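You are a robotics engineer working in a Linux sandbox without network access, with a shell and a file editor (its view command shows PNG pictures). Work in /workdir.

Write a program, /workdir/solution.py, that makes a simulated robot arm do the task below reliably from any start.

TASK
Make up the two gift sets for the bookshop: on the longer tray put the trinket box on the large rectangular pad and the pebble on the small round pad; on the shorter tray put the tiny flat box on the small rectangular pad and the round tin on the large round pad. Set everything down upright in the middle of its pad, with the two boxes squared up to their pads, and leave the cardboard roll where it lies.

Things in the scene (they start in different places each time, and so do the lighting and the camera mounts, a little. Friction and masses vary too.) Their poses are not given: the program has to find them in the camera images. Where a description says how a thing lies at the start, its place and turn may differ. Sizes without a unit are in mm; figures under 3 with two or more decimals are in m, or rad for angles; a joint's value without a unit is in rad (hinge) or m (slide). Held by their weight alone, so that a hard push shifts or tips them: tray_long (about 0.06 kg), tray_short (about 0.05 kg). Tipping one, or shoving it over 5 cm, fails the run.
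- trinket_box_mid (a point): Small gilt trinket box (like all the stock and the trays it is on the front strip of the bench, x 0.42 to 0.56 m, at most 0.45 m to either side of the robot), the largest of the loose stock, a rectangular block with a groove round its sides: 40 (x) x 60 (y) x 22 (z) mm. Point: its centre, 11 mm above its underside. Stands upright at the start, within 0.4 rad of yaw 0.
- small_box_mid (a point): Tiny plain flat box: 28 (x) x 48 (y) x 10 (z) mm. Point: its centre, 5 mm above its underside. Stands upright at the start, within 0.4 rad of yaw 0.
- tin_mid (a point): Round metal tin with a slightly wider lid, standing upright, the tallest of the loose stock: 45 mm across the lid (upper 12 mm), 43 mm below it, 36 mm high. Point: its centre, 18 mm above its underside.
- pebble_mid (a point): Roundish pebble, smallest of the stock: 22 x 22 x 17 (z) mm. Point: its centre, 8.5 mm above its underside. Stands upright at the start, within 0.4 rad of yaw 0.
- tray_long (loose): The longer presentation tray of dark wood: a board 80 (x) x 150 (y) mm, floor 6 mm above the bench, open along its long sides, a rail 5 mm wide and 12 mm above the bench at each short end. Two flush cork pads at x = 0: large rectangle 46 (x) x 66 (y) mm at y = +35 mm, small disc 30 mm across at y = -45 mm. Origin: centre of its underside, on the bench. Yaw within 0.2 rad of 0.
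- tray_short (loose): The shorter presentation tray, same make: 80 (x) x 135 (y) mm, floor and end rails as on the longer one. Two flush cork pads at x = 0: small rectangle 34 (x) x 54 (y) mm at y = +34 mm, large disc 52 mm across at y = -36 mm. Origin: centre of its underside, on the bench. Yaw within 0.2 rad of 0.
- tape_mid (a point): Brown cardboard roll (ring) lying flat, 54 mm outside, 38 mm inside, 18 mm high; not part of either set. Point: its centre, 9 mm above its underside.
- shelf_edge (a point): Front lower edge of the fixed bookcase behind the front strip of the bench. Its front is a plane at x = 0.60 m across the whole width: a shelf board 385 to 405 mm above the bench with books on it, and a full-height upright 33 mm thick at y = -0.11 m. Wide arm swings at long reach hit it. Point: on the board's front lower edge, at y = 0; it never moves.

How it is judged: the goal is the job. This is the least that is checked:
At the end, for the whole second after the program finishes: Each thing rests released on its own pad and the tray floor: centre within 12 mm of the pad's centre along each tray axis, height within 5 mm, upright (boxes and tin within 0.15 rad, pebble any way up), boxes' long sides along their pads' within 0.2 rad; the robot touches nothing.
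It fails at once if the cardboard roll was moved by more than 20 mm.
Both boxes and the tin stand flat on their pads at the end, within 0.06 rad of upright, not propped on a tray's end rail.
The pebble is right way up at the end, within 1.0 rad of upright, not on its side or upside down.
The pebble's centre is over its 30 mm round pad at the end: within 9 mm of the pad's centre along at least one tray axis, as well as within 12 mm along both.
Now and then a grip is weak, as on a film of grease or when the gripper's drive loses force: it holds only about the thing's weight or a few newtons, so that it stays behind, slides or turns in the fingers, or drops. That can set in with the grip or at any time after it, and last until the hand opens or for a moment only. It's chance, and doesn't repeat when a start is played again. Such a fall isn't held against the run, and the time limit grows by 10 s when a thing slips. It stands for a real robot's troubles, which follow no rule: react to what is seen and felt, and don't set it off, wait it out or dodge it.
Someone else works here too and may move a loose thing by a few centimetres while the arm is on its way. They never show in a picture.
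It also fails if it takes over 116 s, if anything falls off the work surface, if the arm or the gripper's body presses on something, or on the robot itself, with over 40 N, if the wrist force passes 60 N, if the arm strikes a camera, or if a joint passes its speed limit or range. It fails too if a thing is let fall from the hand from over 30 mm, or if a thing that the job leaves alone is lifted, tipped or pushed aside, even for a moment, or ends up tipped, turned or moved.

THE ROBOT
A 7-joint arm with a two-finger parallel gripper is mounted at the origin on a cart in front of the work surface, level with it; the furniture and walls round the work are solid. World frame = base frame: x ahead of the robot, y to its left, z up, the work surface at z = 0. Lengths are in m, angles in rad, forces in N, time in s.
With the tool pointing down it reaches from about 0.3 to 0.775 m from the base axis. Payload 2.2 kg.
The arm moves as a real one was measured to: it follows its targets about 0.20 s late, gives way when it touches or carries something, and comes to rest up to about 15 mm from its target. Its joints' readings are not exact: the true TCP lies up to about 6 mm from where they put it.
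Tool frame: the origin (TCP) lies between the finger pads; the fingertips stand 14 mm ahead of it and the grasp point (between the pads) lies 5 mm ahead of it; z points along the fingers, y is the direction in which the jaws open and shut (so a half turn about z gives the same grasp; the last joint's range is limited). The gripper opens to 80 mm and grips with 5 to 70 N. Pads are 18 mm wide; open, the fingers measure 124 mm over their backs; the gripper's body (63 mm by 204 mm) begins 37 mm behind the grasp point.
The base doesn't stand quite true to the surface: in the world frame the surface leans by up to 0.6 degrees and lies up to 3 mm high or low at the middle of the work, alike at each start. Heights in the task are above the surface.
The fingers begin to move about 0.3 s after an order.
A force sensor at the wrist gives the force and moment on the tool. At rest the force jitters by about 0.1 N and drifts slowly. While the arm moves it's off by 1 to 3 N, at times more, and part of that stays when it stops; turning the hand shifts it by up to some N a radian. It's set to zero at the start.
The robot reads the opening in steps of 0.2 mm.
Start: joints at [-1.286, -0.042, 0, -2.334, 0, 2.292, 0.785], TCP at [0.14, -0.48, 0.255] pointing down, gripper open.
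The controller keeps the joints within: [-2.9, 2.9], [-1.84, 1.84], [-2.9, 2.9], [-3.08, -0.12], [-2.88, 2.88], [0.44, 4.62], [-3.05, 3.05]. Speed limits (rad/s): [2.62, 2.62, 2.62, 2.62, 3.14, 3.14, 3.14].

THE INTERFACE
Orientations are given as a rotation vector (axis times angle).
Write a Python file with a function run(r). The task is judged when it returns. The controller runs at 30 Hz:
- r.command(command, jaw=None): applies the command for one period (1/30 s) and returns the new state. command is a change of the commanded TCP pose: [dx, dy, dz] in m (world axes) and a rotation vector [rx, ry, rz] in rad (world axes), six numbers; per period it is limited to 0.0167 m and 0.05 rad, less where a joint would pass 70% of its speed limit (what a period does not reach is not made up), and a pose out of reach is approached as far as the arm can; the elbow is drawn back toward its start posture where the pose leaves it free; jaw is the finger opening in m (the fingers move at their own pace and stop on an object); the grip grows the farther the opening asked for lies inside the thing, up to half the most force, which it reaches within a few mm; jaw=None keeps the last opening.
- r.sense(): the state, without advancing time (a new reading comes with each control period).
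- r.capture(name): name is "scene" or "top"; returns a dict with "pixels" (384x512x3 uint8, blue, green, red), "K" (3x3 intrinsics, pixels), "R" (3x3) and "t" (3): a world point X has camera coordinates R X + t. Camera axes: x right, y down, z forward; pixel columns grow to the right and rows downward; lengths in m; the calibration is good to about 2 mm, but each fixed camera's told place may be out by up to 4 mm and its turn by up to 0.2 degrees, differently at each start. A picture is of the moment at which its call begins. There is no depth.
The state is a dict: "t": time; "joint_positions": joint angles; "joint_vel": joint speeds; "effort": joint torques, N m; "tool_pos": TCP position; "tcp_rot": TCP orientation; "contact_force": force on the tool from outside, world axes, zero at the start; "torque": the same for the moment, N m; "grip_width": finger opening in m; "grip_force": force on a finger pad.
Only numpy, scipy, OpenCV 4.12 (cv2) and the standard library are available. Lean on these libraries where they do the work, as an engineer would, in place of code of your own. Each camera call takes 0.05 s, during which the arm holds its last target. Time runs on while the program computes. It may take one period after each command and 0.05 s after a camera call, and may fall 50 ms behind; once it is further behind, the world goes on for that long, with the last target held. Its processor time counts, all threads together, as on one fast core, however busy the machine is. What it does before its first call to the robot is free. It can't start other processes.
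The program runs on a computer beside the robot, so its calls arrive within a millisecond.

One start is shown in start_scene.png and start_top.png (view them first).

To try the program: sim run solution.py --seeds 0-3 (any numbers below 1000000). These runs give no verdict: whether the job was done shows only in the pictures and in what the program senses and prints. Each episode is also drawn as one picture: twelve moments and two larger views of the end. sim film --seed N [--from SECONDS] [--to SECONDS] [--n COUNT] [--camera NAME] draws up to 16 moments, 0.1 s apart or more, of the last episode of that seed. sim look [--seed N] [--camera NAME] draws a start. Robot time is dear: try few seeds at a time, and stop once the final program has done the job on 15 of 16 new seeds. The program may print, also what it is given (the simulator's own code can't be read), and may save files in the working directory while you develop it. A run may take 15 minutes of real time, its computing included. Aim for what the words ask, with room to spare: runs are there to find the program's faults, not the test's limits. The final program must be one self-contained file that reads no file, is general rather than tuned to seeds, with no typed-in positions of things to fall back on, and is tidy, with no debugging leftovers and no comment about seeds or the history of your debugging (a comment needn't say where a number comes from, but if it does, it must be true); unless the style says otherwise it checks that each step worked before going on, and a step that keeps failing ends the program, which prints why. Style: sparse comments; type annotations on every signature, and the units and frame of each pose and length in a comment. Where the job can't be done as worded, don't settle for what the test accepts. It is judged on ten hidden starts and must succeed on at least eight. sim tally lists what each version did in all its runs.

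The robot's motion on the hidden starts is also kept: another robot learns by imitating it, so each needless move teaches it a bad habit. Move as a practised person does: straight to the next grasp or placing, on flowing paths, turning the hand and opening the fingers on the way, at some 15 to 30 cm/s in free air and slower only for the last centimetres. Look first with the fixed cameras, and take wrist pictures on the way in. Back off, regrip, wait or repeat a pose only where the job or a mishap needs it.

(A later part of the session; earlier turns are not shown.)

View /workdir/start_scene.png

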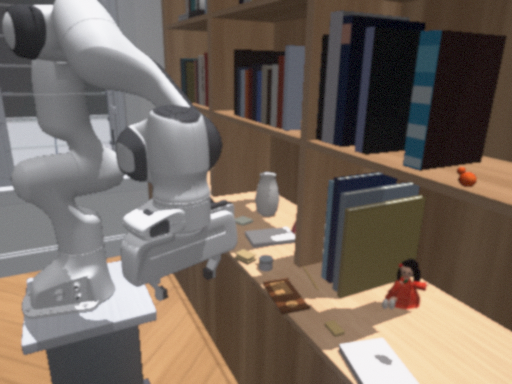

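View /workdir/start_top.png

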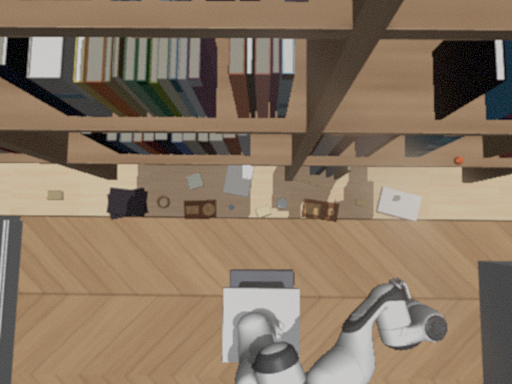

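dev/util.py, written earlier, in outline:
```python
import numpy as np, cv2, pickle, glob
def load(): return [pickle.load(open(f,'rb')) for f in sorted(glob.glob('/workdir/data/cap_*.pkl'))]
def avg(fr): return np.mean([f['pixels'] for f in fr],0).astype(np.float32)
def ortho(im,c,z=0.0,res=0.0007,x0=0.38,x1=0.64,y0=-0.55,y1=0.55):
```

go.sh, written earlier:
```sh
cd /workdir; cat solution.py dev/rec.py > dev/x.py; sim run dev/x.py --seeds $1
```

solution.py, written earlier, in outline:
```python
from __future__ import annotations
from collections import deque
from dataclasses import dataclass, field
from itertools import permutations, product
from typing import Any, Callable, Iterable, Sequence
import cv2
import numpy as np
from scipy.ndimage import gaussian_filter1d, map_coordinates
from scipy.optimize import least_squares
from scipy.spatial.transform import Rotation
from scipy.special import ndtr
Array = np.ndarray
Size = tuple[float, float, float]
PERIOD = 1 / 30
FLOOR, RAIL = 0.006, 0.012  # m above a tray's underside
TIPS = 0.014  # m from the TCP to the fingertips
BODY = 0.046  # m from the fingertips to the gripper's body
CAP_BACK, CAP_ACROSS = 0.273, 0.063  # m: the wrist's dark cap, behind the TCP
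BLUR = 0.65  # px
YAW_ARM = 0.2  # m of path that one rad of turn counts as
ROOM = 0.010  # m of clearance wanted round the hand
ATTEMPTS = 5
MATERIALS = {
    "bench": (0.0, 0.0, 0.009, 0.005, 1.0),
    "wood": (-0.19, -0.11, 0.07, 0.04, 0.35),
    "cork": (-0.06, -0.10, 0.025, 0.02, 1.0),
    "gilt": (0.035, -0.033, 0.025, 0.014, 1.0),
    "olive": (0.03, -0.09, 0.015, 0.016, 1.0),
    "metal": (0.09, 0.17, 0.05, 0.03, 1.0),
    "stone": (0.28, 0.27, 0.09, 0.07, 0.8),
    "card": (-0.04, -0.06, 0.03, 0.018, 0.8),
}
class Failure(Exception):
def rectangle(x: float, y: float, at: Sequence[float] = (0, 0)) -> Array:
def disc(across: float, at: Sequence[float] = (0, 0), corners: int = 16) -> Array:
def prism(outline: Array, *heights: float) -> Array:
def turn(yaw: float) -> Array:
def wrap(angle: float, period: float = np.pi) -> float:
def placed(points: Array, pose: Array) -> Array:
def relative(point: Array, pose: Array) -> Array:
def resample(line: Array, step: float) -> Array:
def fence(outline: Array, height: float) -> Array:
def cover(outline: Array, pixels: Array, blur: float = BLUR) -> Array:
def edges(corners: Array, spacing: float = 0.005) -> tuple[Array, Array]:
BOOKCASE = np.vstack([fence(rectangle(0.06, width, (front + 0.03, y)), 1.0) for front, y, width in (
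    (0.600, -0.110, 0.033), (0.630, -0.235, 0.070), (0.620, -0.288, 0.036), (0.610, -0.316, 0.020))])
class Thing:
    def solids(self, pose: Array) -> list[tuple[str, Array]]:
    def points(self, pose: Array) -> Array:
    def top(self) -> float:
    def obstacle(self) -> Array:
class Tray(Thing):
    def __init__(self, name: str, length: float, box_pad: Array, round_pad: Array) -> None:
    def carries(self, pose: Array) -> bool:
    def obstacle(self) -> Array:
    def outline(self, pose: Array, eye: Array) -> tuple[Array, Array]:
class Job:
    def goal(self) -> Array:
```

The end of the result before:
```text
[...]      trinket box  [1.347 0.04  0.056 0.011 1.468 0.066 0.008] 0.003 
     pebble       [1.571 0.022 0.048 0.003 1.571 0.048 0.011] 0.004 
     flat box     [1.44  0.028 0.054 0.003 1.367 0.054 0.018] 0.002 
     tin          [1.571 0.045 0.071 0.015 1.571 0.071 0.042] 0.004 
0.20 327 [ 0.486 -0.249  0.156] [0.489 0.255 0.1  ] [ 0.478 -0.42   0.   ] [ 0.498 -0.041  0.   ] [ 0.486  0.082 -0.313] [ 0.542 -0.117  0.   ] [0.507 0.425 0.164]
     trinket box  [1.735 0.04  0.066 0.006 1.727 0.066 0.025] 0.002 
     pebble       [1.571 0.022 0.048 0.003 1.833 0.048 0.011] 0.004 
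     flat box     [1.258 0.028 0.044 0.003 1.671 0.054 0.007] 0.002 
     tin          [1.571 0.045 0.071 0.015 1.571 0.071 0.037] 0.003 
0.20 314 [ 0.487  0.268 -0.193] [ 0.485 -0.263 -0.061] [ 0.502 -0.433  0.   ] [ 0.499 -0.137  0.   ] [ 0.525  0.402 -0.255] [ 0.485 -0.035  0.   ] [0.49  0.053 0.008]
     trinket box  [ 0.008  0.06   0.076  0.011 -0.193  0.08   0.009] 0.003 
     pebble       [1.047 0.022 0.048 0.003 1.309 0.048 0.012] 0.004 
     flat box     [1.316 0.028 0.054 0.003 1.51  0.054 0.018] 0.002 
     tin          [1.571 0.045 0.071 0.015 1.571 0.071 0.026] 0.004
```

```bash
cd /workdir; bash dev/go.sh 0-1
```

```text
seed 0: ran (43.33 s, 0.28 s of it while the program computed)
  peaks (forces smoothed over 0.04 s; joint_speed as a share of its limit): {'wrist_N': 5.98, 'joint_speed': 0.39}
  printed:
    DBG 5.7 pick flat box [ 0.496  -0.0403  0.3398] Grip(yaw=np.float64(1.911470094535916), width=0.028, jaw=0.054, hold=0.0025, end_yaw=np.float64(1.6615349425031292), end_jaw=0.054, gap=0.018499999999999964, cost=np.float64(1.5971169489618007)) touched False h 0.0021 w 0.0276 f 35.0
    DBG 8.6 place flat box touched True dh -0.0026 err [ 4.  -2.  -2.6  2.6] off [ 0.1 -2.5] inhand 2.7
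    DBG   expect flat box [ 3.8 -3.4]
    DBG 11.9 pick pebble [ 0.5065 -0.1172  0.    ] Grip(yaw=np.float64(0.7853981633974483), width=0.022, jaw=0.038, hold=0.003, end_yaw=np.float64(1.3089969389957472), end_jaw=0.048, gap=0.01174917454940606, cost=np.float64(1.0864929974798907)) touched False h 0.0026 w 0.0194 f 35.0
    DBG 14.8 place pebble touched True dh 0.0003 err [  6.7  -0.8   0.3 -20.8] off [ 2.4 -2.5] inhand -2.9
    DBG   expect pebble [6.7 1.6]
    DBG 18.0 pick trinket box [0.4736 0.1042 0.2933] Grip(yaw=np.float64(1.8641111634038365), width=0.04, jaw=0.066, hold=0.006, end_yaw=np.float64(1.3691259293322977), end_jaw=0.066, gap=0.016614957519350732, cost=np.float64(0.6732016791349307)) touched False h 0.0059 w 0.0396 f 34.8
    DBG 20.0 place trinket box touched True dh 0.0016 err [ 7.7 -1.6  1.6 22.8] off [ 3.5 -2.4] inhand 1.2
    DBG   expect trinket box [ 7.8 -1.1]
    DBG 22.4 pick trinket box [ 0.5052  0.279  -0.1789] Grip(yaw=np.float64(1.391913727416049), width=0.04, jaw=0.066, hold=0.006, end_yaw=np.float64(1.3691259293322977), end_jaw=0.066, gap=0.016222877168604495, cost=np.float64(0.2145067368877242)) touched False h 0.0110 w 0.0396 f 34.8
    DBG 24.6 place trinket box touched True dh -0.0046 err [ 0.5  0.6 -4.6 22.2] off [ 3.6 -2.3] inhand -1.3
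    DBG   expect trinket box [ 0.5 -0.3]
    DBG 27.5 pick tin [0.5351 0.425  0.    ] Grip(yaw=np.float64(1.5707963267948966), width=0.045, jaw=0.071, hold=0.015, end_yaw=np.float64(2.356194490192345), end_jaw=0.071, gap=0.0138642358104544, cost=np.float64(0.802526506042743)) touched False h 0.0142 w 0.0437 f 35.0
    DBG 32.2 place tin touched True dh -0.0015 err [ 2.5 -1.7 -1.5 -9.3] off [-0.3 -2.7] inhand -3.7
    DBG   expect tin [ 2.4 -0.9]
    DBG 37.6 pick pebble [0.4951 0.2135 0.    ] Grip(yaw=np.float64(1.5707963267948966), width=0.022, jaw=0.048, hold=0.003, end_yaw=np.float64(1.3089969389957472), end_jaw=0.048, gap=0.011476616937395392, cost=np.float64(0.5530455560387793)) touched False h 0.0093 w 0.0194 f 35.0
    DBG 39.5 place pebble touched True dh -0.0003 err [ 1.  -0.1 -0.3 21. ] off [ 2.9 -2.3] inhand 0.0
    DBG   expect pebble [1.  1.2]
    DBG stand back 39.9333 []
    DBG final trinket box [-2.4  1.4] 0.017
    DBG final pebble [-1.9  1. ] 0.27
    DBG final flat box [-2.7  1.7] 0.023
    DBG final tin [0.6 3.3] -0.071
    both gift sets are made up
    log 00e3f7eb
seed 1: ran (53.23 s, 0.27 s of it while the program computed)
  peaks (forces smoothed over 0.04 s; joint_speed as a share of its limit): {'wrist_N': 8.28, 'joint_speed': 0.42}
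  printed:
    DBG 5.2 pick tin [ 0.5037 -0.4278  0.    ] Grip(yaw=np.float64(1.5707963267948966), width=0.045, jaw=0.071, hold=0.015, end_yaw=np.float64(1.5707963267948966), end_jaw=0.071, gap=0.04044087565373382, cost=np.float64(1.1576620361851568)) touched False h 0.0153 w 0.0435 f 34.9
    DBG 8.9 place tin touched True dh 0.0044 err [ 9.7 -3.9  4.4  3.9] off [-2.1  1. ] inhand -1.3
    DBG   expect tin [ 9.8 -2.5]
    DBG 12.9 pick flat box [ 0.5     0.4392 -0.4512] Grip(yaw=np.float64(1.0954865506712212), width=0.028, jaw=0.054, hold=0.0025, end_yaw=np.float64(1.5327827937222822), end_jaw=0.054, gap=0.018499999999999975, cost=np.float64(0.6248706182873724)) touched False h 0.0018 w 0.0276 f 35.0
    DBG 15.2 place flat box touched True dh 0.0044 err [ -1.7   1.    4.4 -17.8] off [-1.4  1.4] inhand -1.7
    DBG   expect flat box [-1.7 -0.1]
    DBG 18.3 pick tin [0.4864 0.2321 0.    ] Grip(yaw=np.float64(1.5707963267948966), width=0.045, jaw=0.071, hold=0.015, end_yaw=np.float64(1.5707963267948966), end_jaw=0.071, gap=0.03912504293059636, cost=np.float64(0.03020541322904574)) touched False h 0.0217 w 0.0437 f 35.0
    DBG 19.8 place tin touched True dh -0.0005 err [-3.2 -1.8 -0.5 16. ] off [-1.9  1.1] inhand -2.6
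    DBG   expect tin [-3.1 -0.9]
    DBG 23.3 pick pebble [0.4838 0.0703 0.    ] Grip(yaw=np.float64(1.5707963267948966), width=0.022, jaw=0.048, hold=0.003, end_yaw=np.float64(1.832595714594046), end_jaw=0.048, gap=0.010431043927079001, cost=np.float64(0.23861944901923443)) touched False h 0.0036 w 0.0194 f 35.0
    DBG 26.6 place pebble touched True dh -0.0001 err [ 2.7 -2.5 -0.1 -7.8] off [-5.1  2.4] inhand -0.1
    DBG   expect pebble [ 2.1 -2. ]
    DBG stand back 28.4167 ['trinket box']
    DBG 33.3 pick trinket box [ 0.5171 -0.0834 -0.1462] Grip(yaw=np.float64(-0.16188421857582364), width=0.06, jaw=0.08, hold=0.011, end_yaw=np.float64(0.18257219304254008), end_jaw=0.08, gap=0.012073596363851417, cost=np.float64(2.1434035312298154)) touched False h 0.0117 w 0.0592 f 35.0
    DBG 35.4 place trinket box touched True dh 0.0049 err [  4.1   1.2   4.9 -20.7] off [-5.3  2.4] inhand -1.7
    DBG   expect trinket box [ 4.3 -0.5]
    DBG 40.7 pick flat box [ 0.479   0.3139 -0.074 ] Grip(yaw=np.float64(1.4861167563799176), width=0.028, jaw=0.054, hold=0.0025, end_yaw=np.float64(1.5297498385386616), end_jaw=0.054, gap=0.011155502581365193, cost=np.float64(0.6042340875340555)) touched False h 0.0083 w 0.0276 f 35.0
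    DBG 42.5 place flat box touched True dh 0.0000 err [ 2.   1.7  0.  -5.8] off [-1.3  1.2] inhand -1.5
    DBG   expect flat box [2.  0.8]
    DBG 47.8 pick trinket box [ 0.4761 -0.2119  0.1269] Grip(yaw=np.float64(1.7030122887693764), width=0.04, jaw=0.066, hold=0.006, end_yaw=np.float64(1.7602081179460005), end_jaw=0.066, gap=0.016999286890368295, cost=np.float64(0.2589971883257275)) touched False h 0.0121 w 0.0396 f 35.0
    DBG 49.5 place trinket box touched True dh -0.0001 err [  0.7   0.2  -0.1 -18.6] off [-5.5  2.6] inhand 0.1
    DBG   expect trinket box [ 0.7 -1. ]
    DBG stand back 49.9 []
    DBG final trinket box [ 0.4 -5.9] 0.012
    DBG final pebble [2.4 2.5] -0.178
    DBG final flat box [-4.4  2.3] 0.009
    DBG final tin [-6.7 -1.9] 0.044
    both gift sets are made up
    log 00620d79
seed 0 drawn, picture: /workdir/pics/film_19_0.png
seed 1 drawn, picture: /workdir/pics/film_19_1.png
2 run
```

```bash
cd /workdir; cat > dev/p.py <<'E'
import sys;sys.path.insert(0,'dev');sys.path.insert(0,'.')
from util import *
log,shots=pickle.load(open(f'logs/{sys.argv[1]}.pkl','rb'))
a,b=map(float,sys.argv[2:4])
S=lambda k:np.array([l[2][k] for l in log]); t=S('t'); P=S('tool_pos').copy(); P[:,2]-=.014+.005*P[:,1]
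ref,ex,tr=[np.array([l[i] for l in log]) for i in(3,4,5)]
m=(t>a)&(t<b)
v=np.linalg.norm(np.gradient(P,t,axis=0),axis=1)
plot('/tmp/p.png',t[m],[('y',np.c_[P[m,1],ref[m,1]]),('x',np.c_[P[m,0],ref[m,0]]*1e3,(450,550)),('z',np.c_[P[m,2],ref[m,2]]*1e3,(0,80)),('err vs expected',(P-ex)[m]*1e3,(-12,12)),('trim',tr[m]*1e3,(-12,12)),('F',S('contact_force')[m],(-10,10)),('grip,v',np.c_[S('grip_width')*1e3,S('grip_force'),v*200][m])])
E
python3 dev/p.py 00620d79 0 21
cat > dev/sh.py <<'E'
import sys;sys.path.insert(0,'dev');sys.path.insert(0,'.')
from util import *
log,shots=pickle.load(open(f'logs/{sys.argv[1]}.pkl','rb'))
rows=[];last=-1
for n,st,c,th,held in shots:
  if n!='top' or st['t']-last<.2: continue
  last=st['t']
  o=ortho(c['pixels'],c,res=0.0011,x0=0.42,x1=0.6,y0=-0.5,y1=0.5)
  cv2.putText(o,'%.1f'%st['t'],(2,14),0,.5,(255,255,255))
  for nm,p,b,k in th: cv2.drawMarker(o,(int((.5-p[1])/.0011),int((.6-p[0])/.0011)),(0,255,0) if k else (0,0,255),0,5)
  rows.append(o)
rows+=[rows[0]*0]*(len(rows)%2);h=len(rows)//2
cv2.imwrite('/tmp/sh.png',np.hstack([np.vstack(rows[:h]),np.vstack(rows[h:])]))
E
python3 dev/sh.py 00e3f7eb
```

View /tmp/p.png

View /tmp/sh.png

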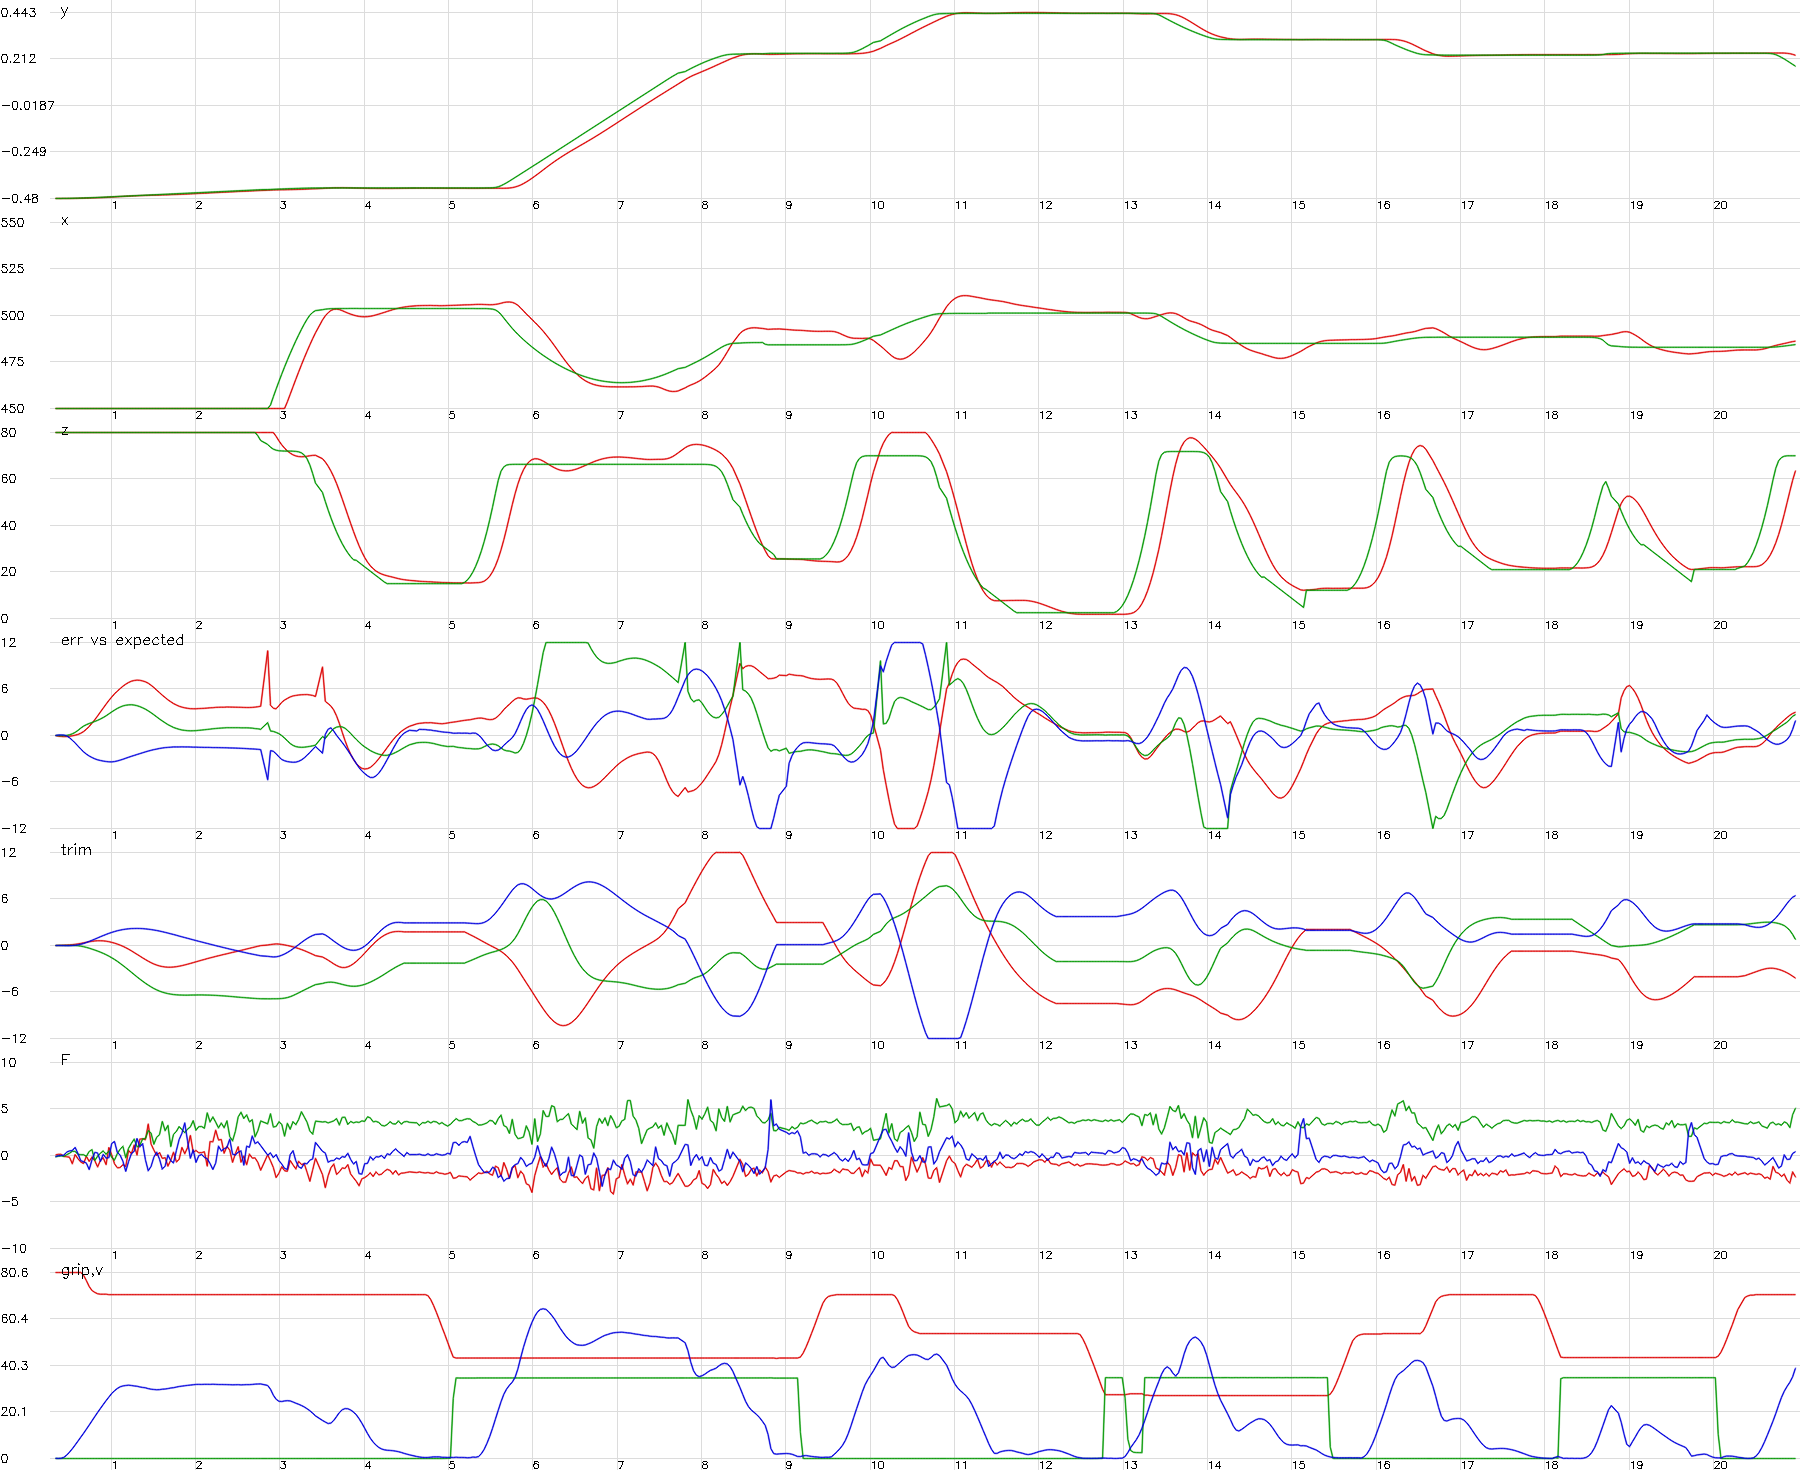

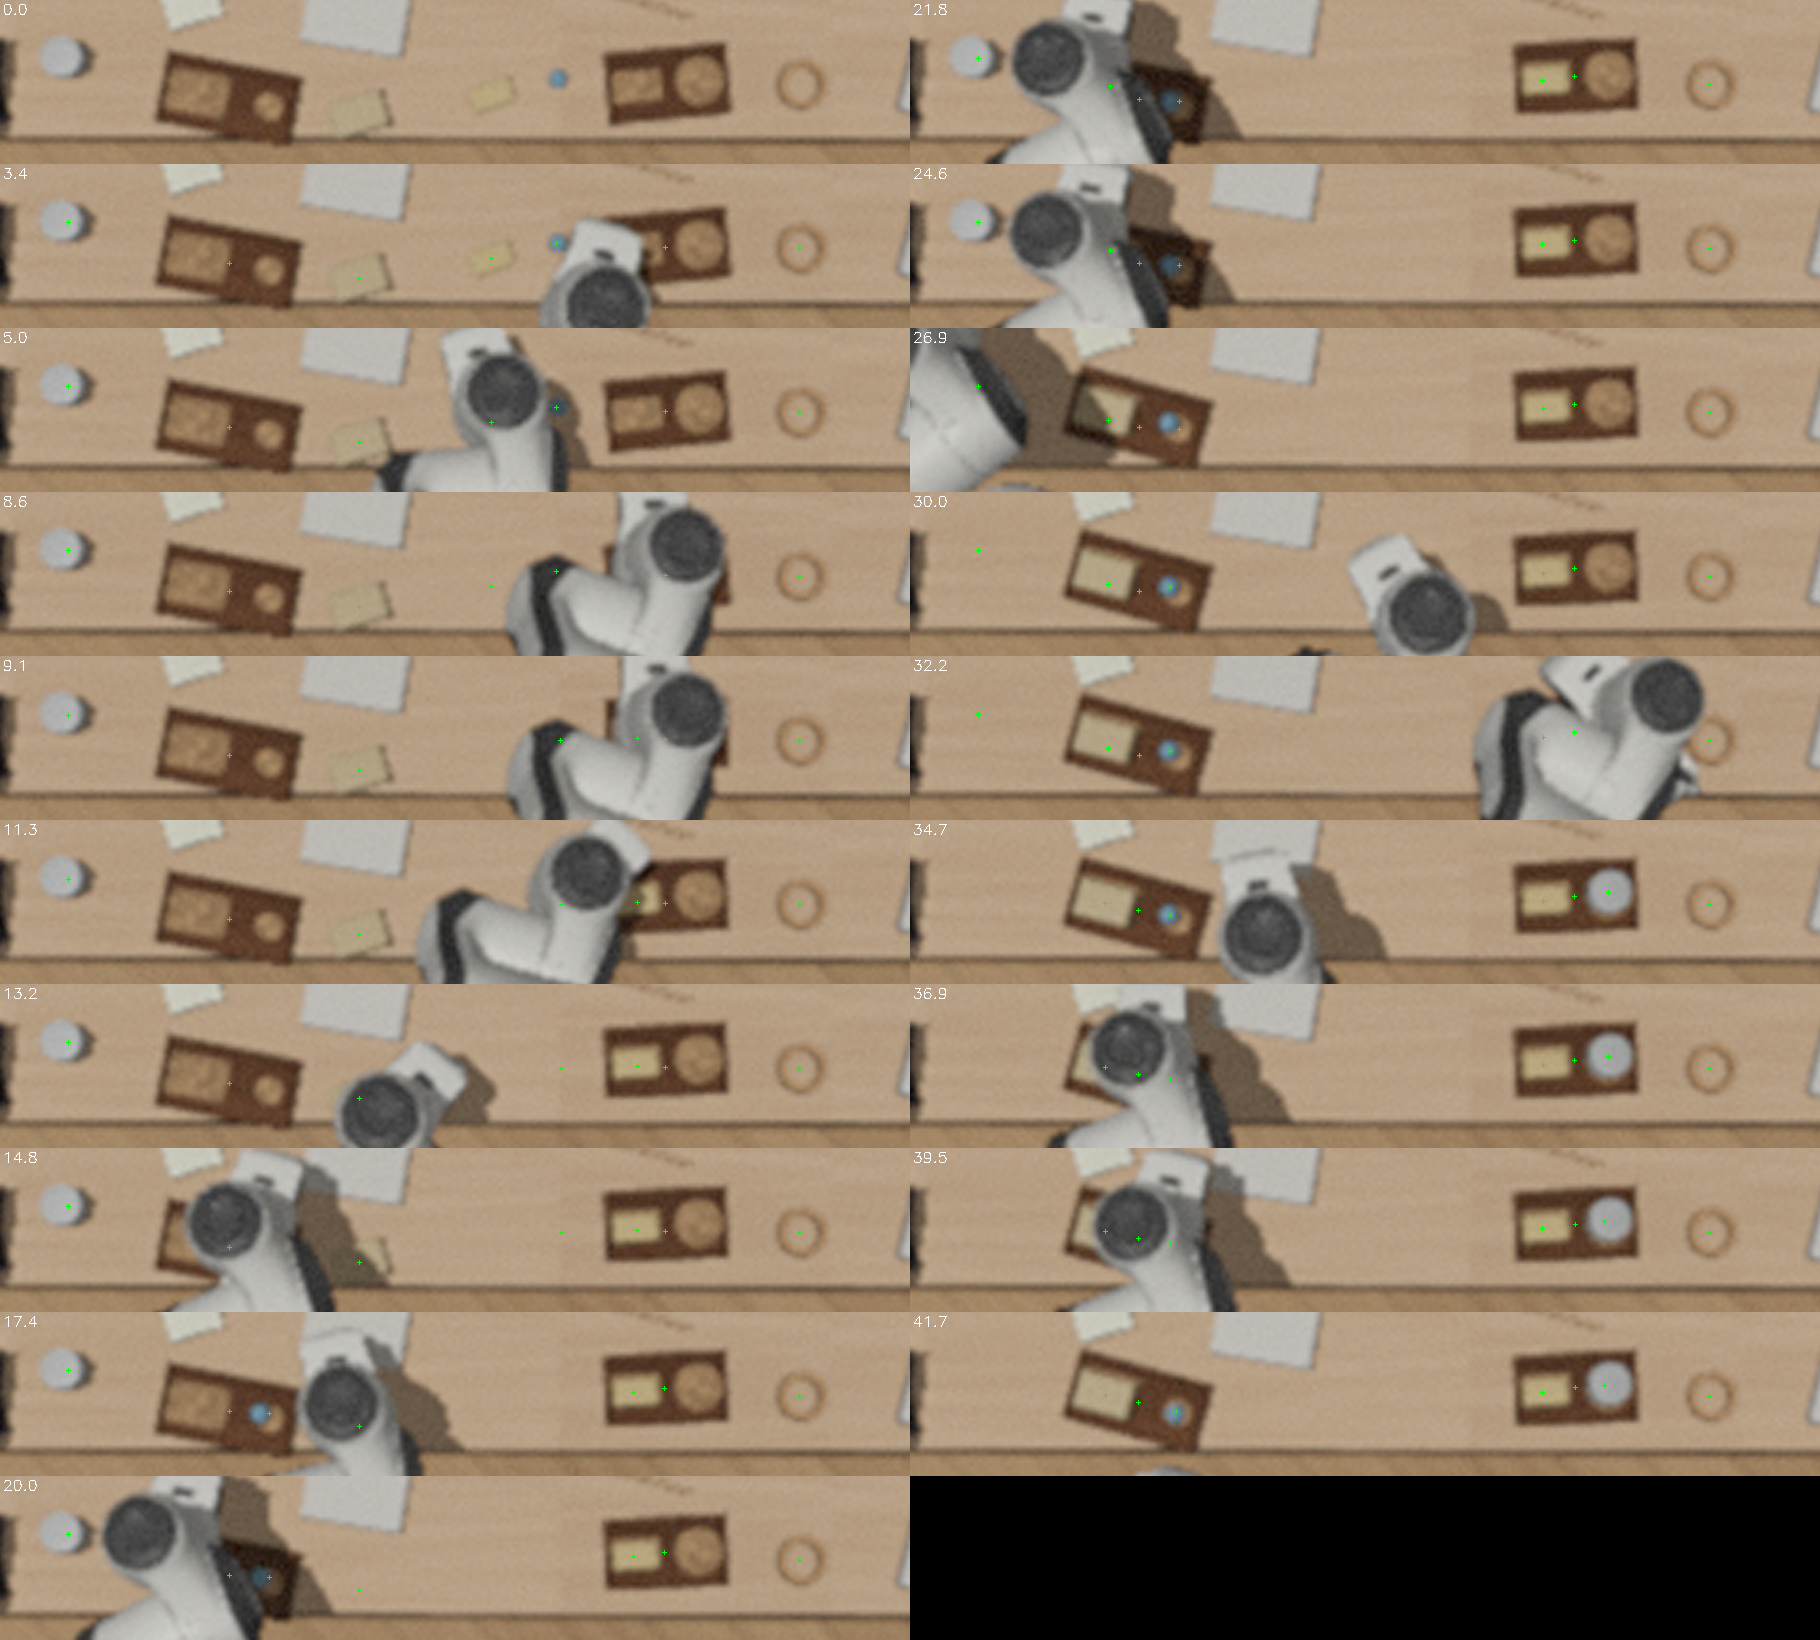

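```bash
cd /workdir; cat > dev/id.py <<'E'
import sys;sys.path.insert(0,'dev');sys.path.insert(0,'.')
from util import *
from scipy.spatial.transform import Rotation as Ro
np.set_printoptions(precision=4,suppress=True,linewidth=200)
DH=[(0,.333,0),(0,0,-1),(0,.316,1),(.0825,0,1),(-.0825,.384,-1),(0,0,1),(.088,0,1)]
def fk(q):
    R=np.eye(3);o=np.zeros(3);Z=[];O=[]
    for (a,d,al),th in zip(DH,q):
        o=o+a*R[:,0];c,s=np.cos(al*np.pi/2),np.sin(al*np.pi/2);C,S=np.cos(th),np.sin(th)
        R=R@np.array([[C,-S,0],[c*S,c*C,-s],[s*S,s*C,c]]);o=o+d*R[:,2];Z.append(R[:,2]);O.append(o)
    p=o+.2056*R[:,2];Z=np.array(Z)
    return p,R@Ro.from_euler('z',-np.pi/4).as_matrix(),np.vstack([np.cross(Z,p-np.array(O)).T,Z.T])
def joints(log):
    S=lambda k:np.array([l[2][k] for l in log]); t=S('t'); P=S('tool_pos');Q=S('joint_positions')
    C=np.cumsum([l[0] for l in log],0); cp=C[:,:3]+P[0]
    Rc=Ro.from_rotvec(C[:,3:])*Ro.from_rotvec(S('tcp_rot')[0]);QC=[];q=Q[0].copy()
    for i in range(len(t)):
        q[2]=Q[min(i+6,len(t)-1),2]
        for _ in range(2):
            p,R,J=fk(q);e=np.r_[cp[i]-p,(Rc[i]*Ro.from_matrix(R).inv()).as_rotvec()];k=[0,1,3,4,5,6];q[k]+=np.linalg.solve(J[:,k],e)
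        QC.append(q.copy())
    return t,Q,np.array(QC),S('joint_vel'),S('contact_force')
if __name__=='__main__':
  log,shots=pickle.load(open('logs/00620d79.pkl','rb'))
  t,Q,QC,V,F=joints(log)
  lag=np.array([np.interp(t-.2+1/30,t,c) for c in QC.T]).T
  m=t<27
  plot('/tmp/p.png',t[m],[(f'q{j+1} err, vel/20',np.c_[(Q-lag)[m,j],V[m,j]/20],(-.03,.03)) for j in range(7)])
  import solution as S
  ims=[]
  for n,st,c,th,held in shots:
    class R: sense=lambda s:st
    a=S.Arm(R());cam=S.Camera(c);im=cv2.resize(c['pixels'],None,fx=2,fy=2)
    for s in a.solids(): cv2.polylines(im,[cv2.convexHull((cam.project(s)*2+.5).astype(np.int32))],True,(0,255,0))
    if st['t']>3: ims.append(cv2.getRectSubPix(im,(300,300),tuple(cam.project(st['tool_pos']+[-.05,0,.1])*2)))
  cv2.imwrite('/tmp/h.png',np.vstack([np.hstack(ims[i:i+6]) for i in (0,6,12)]))
E
python3 dev/id.py
```

View /tmp/p.png

View /tmp/h.png

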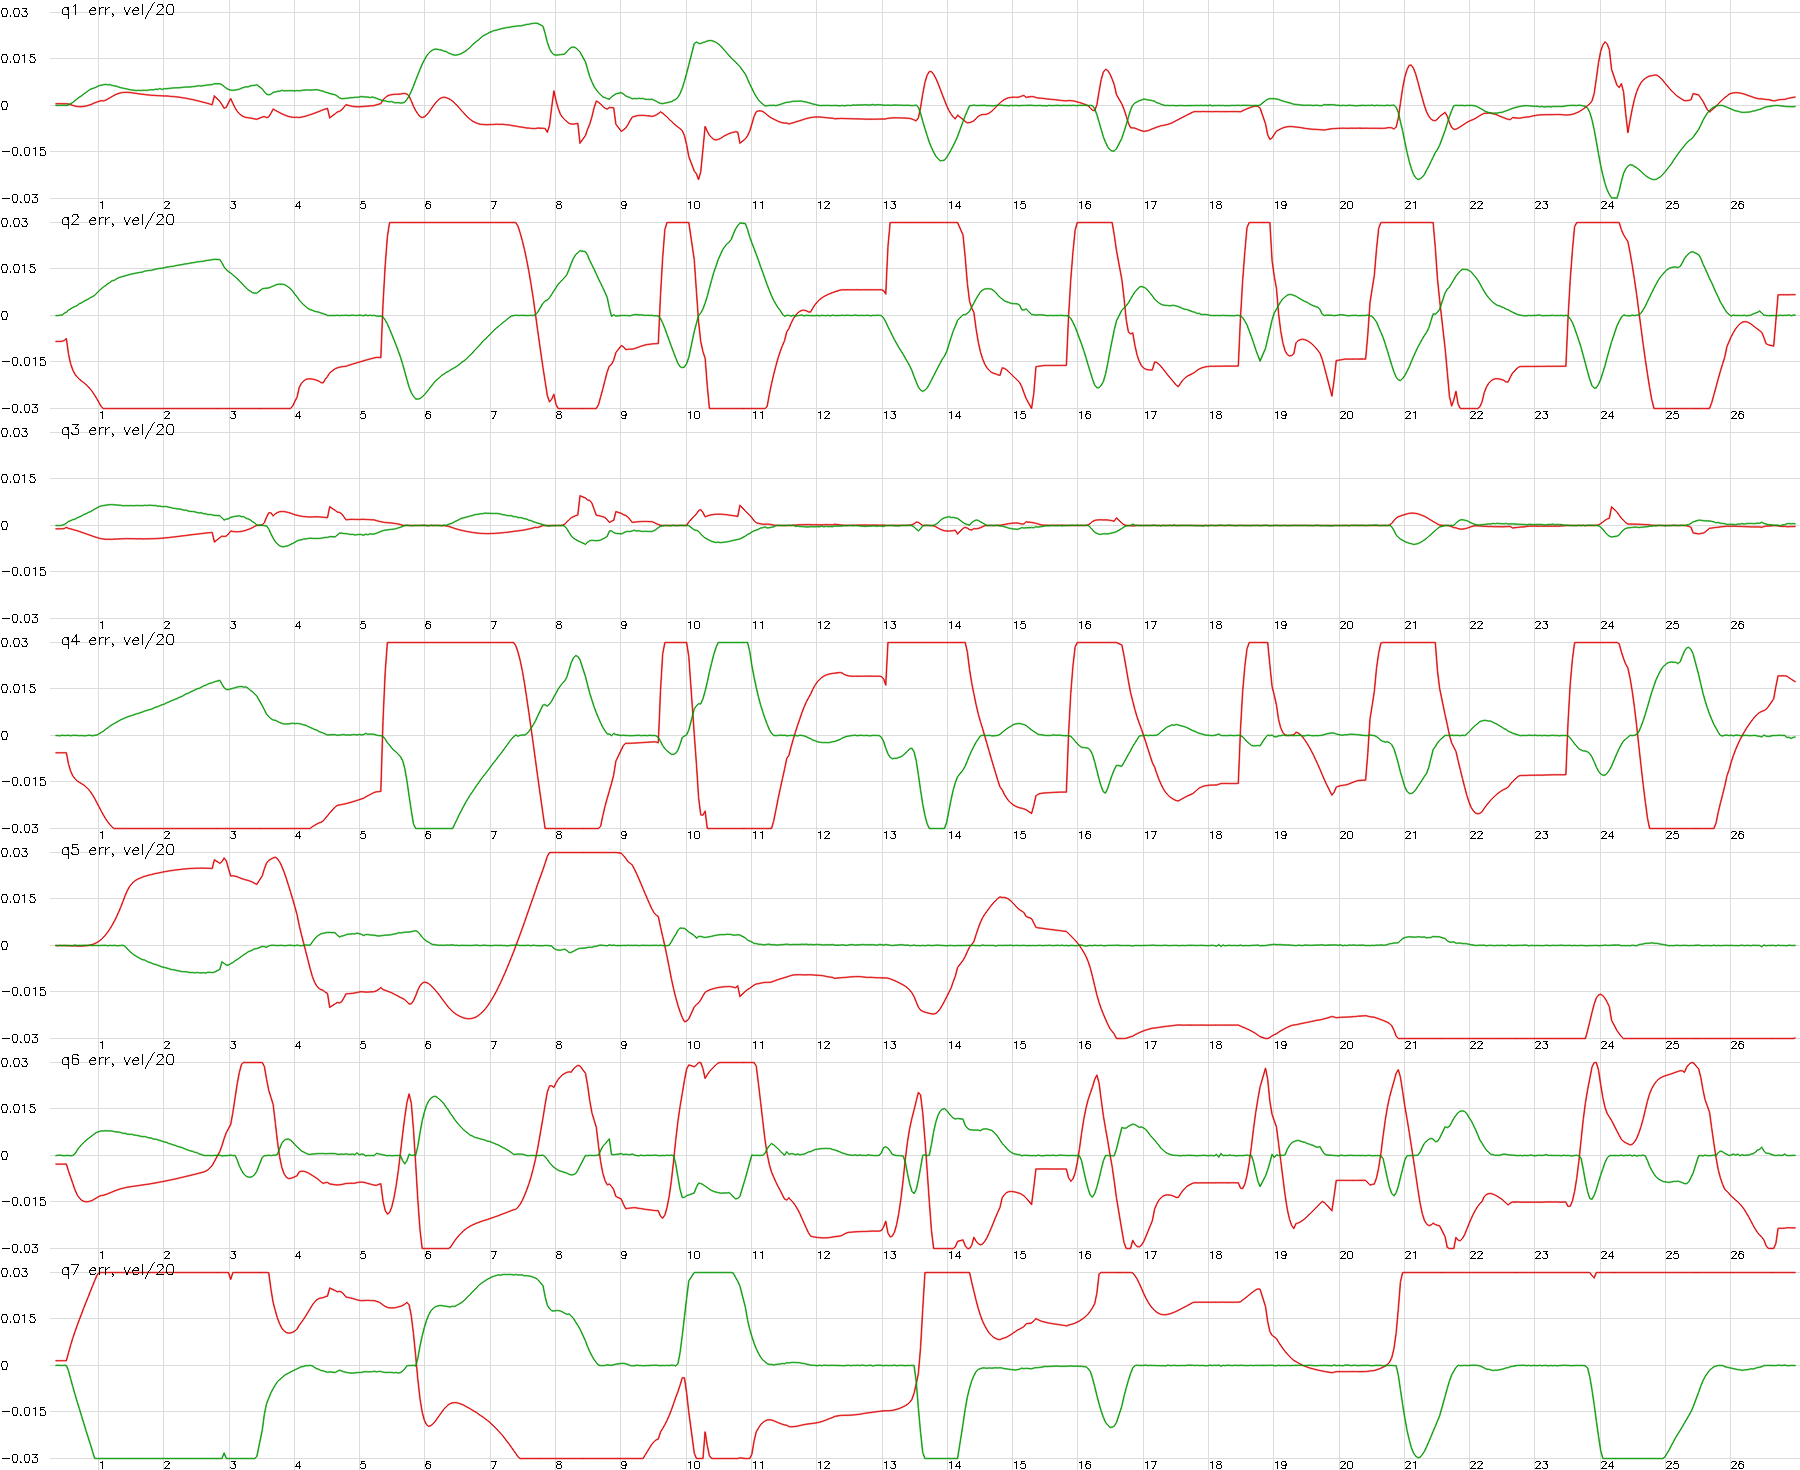

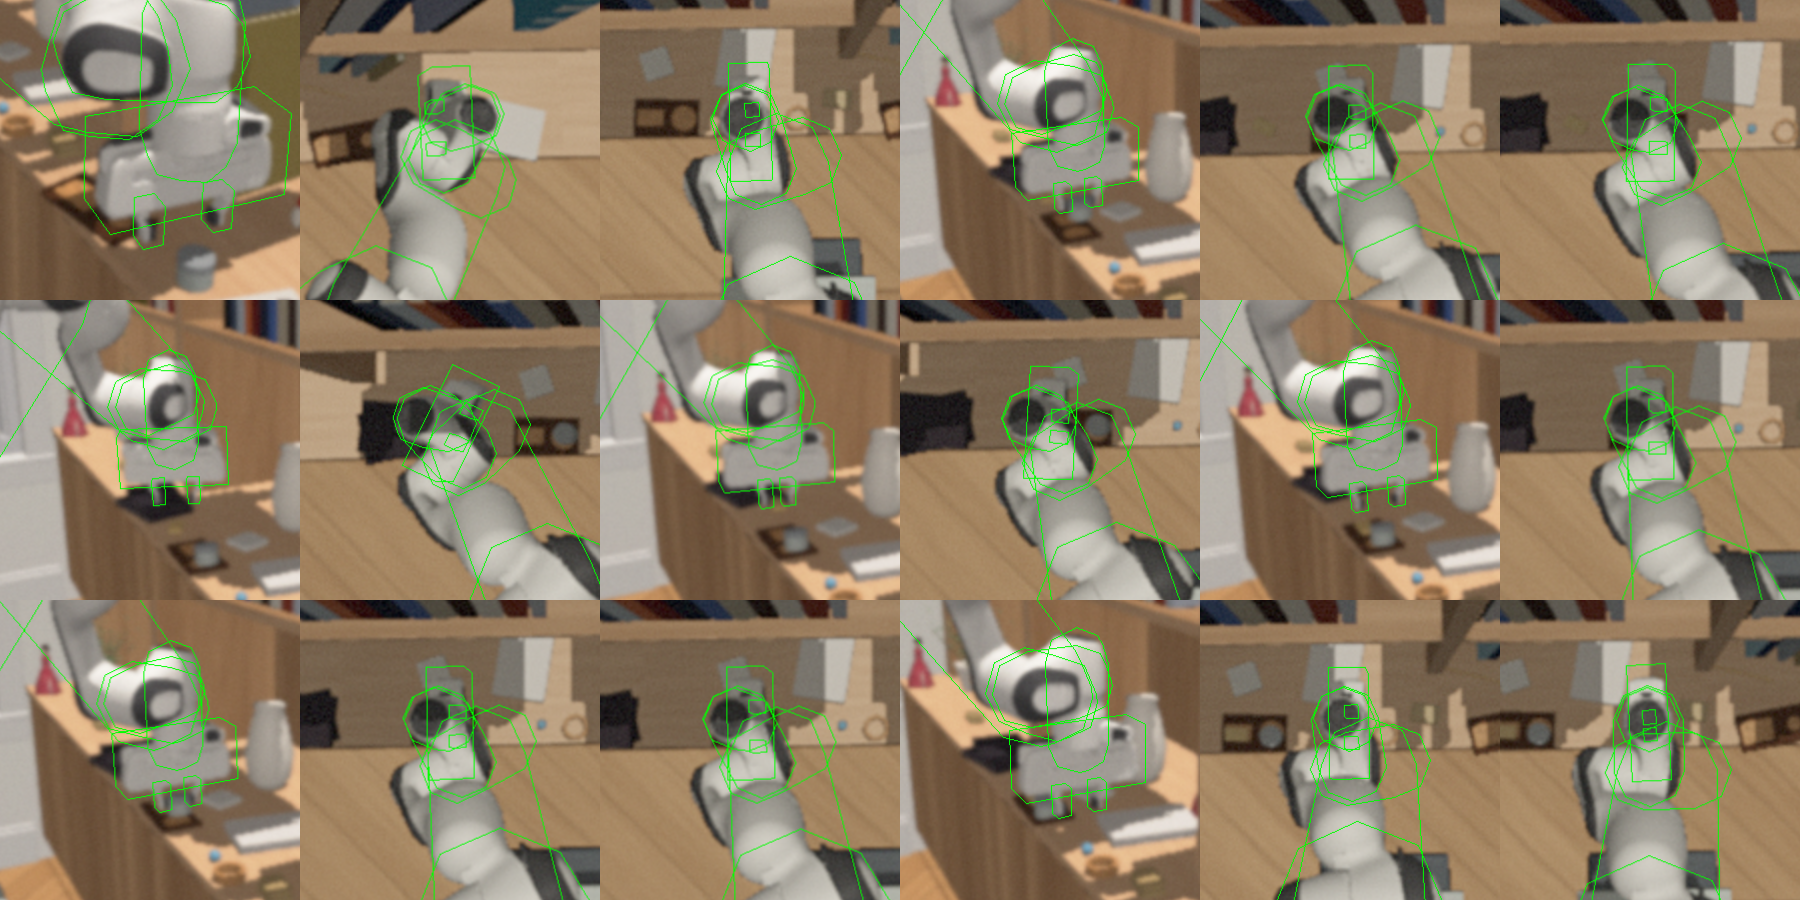

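```bash
cd /workdir; cat > dev/id2.py <<'E'
import sys;sys.path.insert(0,'dev');sys.path.insert(0,'.')
from id import *
from scipy.optimize import least_squares
logs=[pickle.load(open(f,'rb'))[0] for f in ['data/e1.pkl']+sorted(glob.glob('logs/*.pkl'))]
data=[]
for n,log in enumerate(logs):
    t,Q,QC,V,F=joints(log)
    J=np.array([fk(q)[2] for q in Q]);V=np.gradient(Q,t,axis=0);A=np.gradient(V,t,axis=0)
    ok=(np.abs(F[:,2])<2.5)&((np.abs(V[:,[1,3]])>.02).all(1))&(t>1)
    if n==0: ok&=~((t>28)&(t<45))
    s=np.zeros_like(Q)
    for i in range(1,len(t)):
        dq=Q[i]-Q[i-1]; s[i]=s[i-1]+(np.sign(dq)-s[i-1])*(1-np.exp(-np.abs(dq)/.002))
    data.append((t,Q,QC,V,A,J,s,ok))
def model(x,mode,ret=False):
    d=x[0];X=[];Y=[]
    for t,Q,QC,V,A,J,s,ok in data:
        e=np.array([np.interp(t-d,t,c) for c in QC.T]).T-Q
        Jp=J[:,:3]
        if mode==0: G=Jp
        else:
            Kx=np.r_[[x[1]]*3,[x[2]]*3]
            G=Jp@np.linalg.inv(np.diag([40,30,50,25,35,25,10.])+np.einsum('nij,i,nik->njk',J,Kx,J))
        v=np.einsum('nij,nj->ni',Jp,V);a=np.einsum('nij,nj->ni',Jp,A)
        X.append(np.concatenate([G*s[:,None],G*V[:,None],v[...,None],a[...,None],np.tile(np.eye(3),(len(t),1,1))],2)[ok]);Y.append(np.einsum('nij,nj->ni',Jp,e)[ok])
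    X=np.vstack(X);Y=np.vstack(Y);X2=X.reshape(-1,X.shape[2]);c=np.linalg.solve(X2.T@X2+1e-7*np.eye(X.shape[2]),X2.T@Y.ravel())
    r=Y-X@c
    if ret: print(x,'\n coul',c[:7],'\n visc',c[7:14],'\n',c[14:],'res',r.std(0))
    return r.ravel()
for mode in(0,1):
    f=least_squares(model,[.05,400,15],args=(mode,),diff_step=1e-2,x_scale=[.05,400,15]);model(f.x,mode,True)
E
python3 dev/id2.py
```

```text
[  0.1548 400.      15.    ] 
 coul [ 0.0018  0.0115 -0.0005  0.0135  0.0204 -0.0024 -0.    ] 
 visc [-0.0993 -0.0071 -0.0792 -0.0121  0.1629  0.1575 -0.    ] 
 [ 0.1227  0.0021 -0.0005 -0.0002  0.0021] res [0.0032 0.0027 0.0032]
[  0.0898 280.1682   8.7798] 
 coul [0.4348 0.8976 0.0576 0.9804 2.127  0.051  0.3183] 
 visc [ 2.8426  4.4238  4.3519  3.816   2.5433  4.6677 -0.4035] 
 [ 0.0698  0.0096 -0.0007 -0.0002  0.002 ] res [0.0015 0.0014 0.0017]
```

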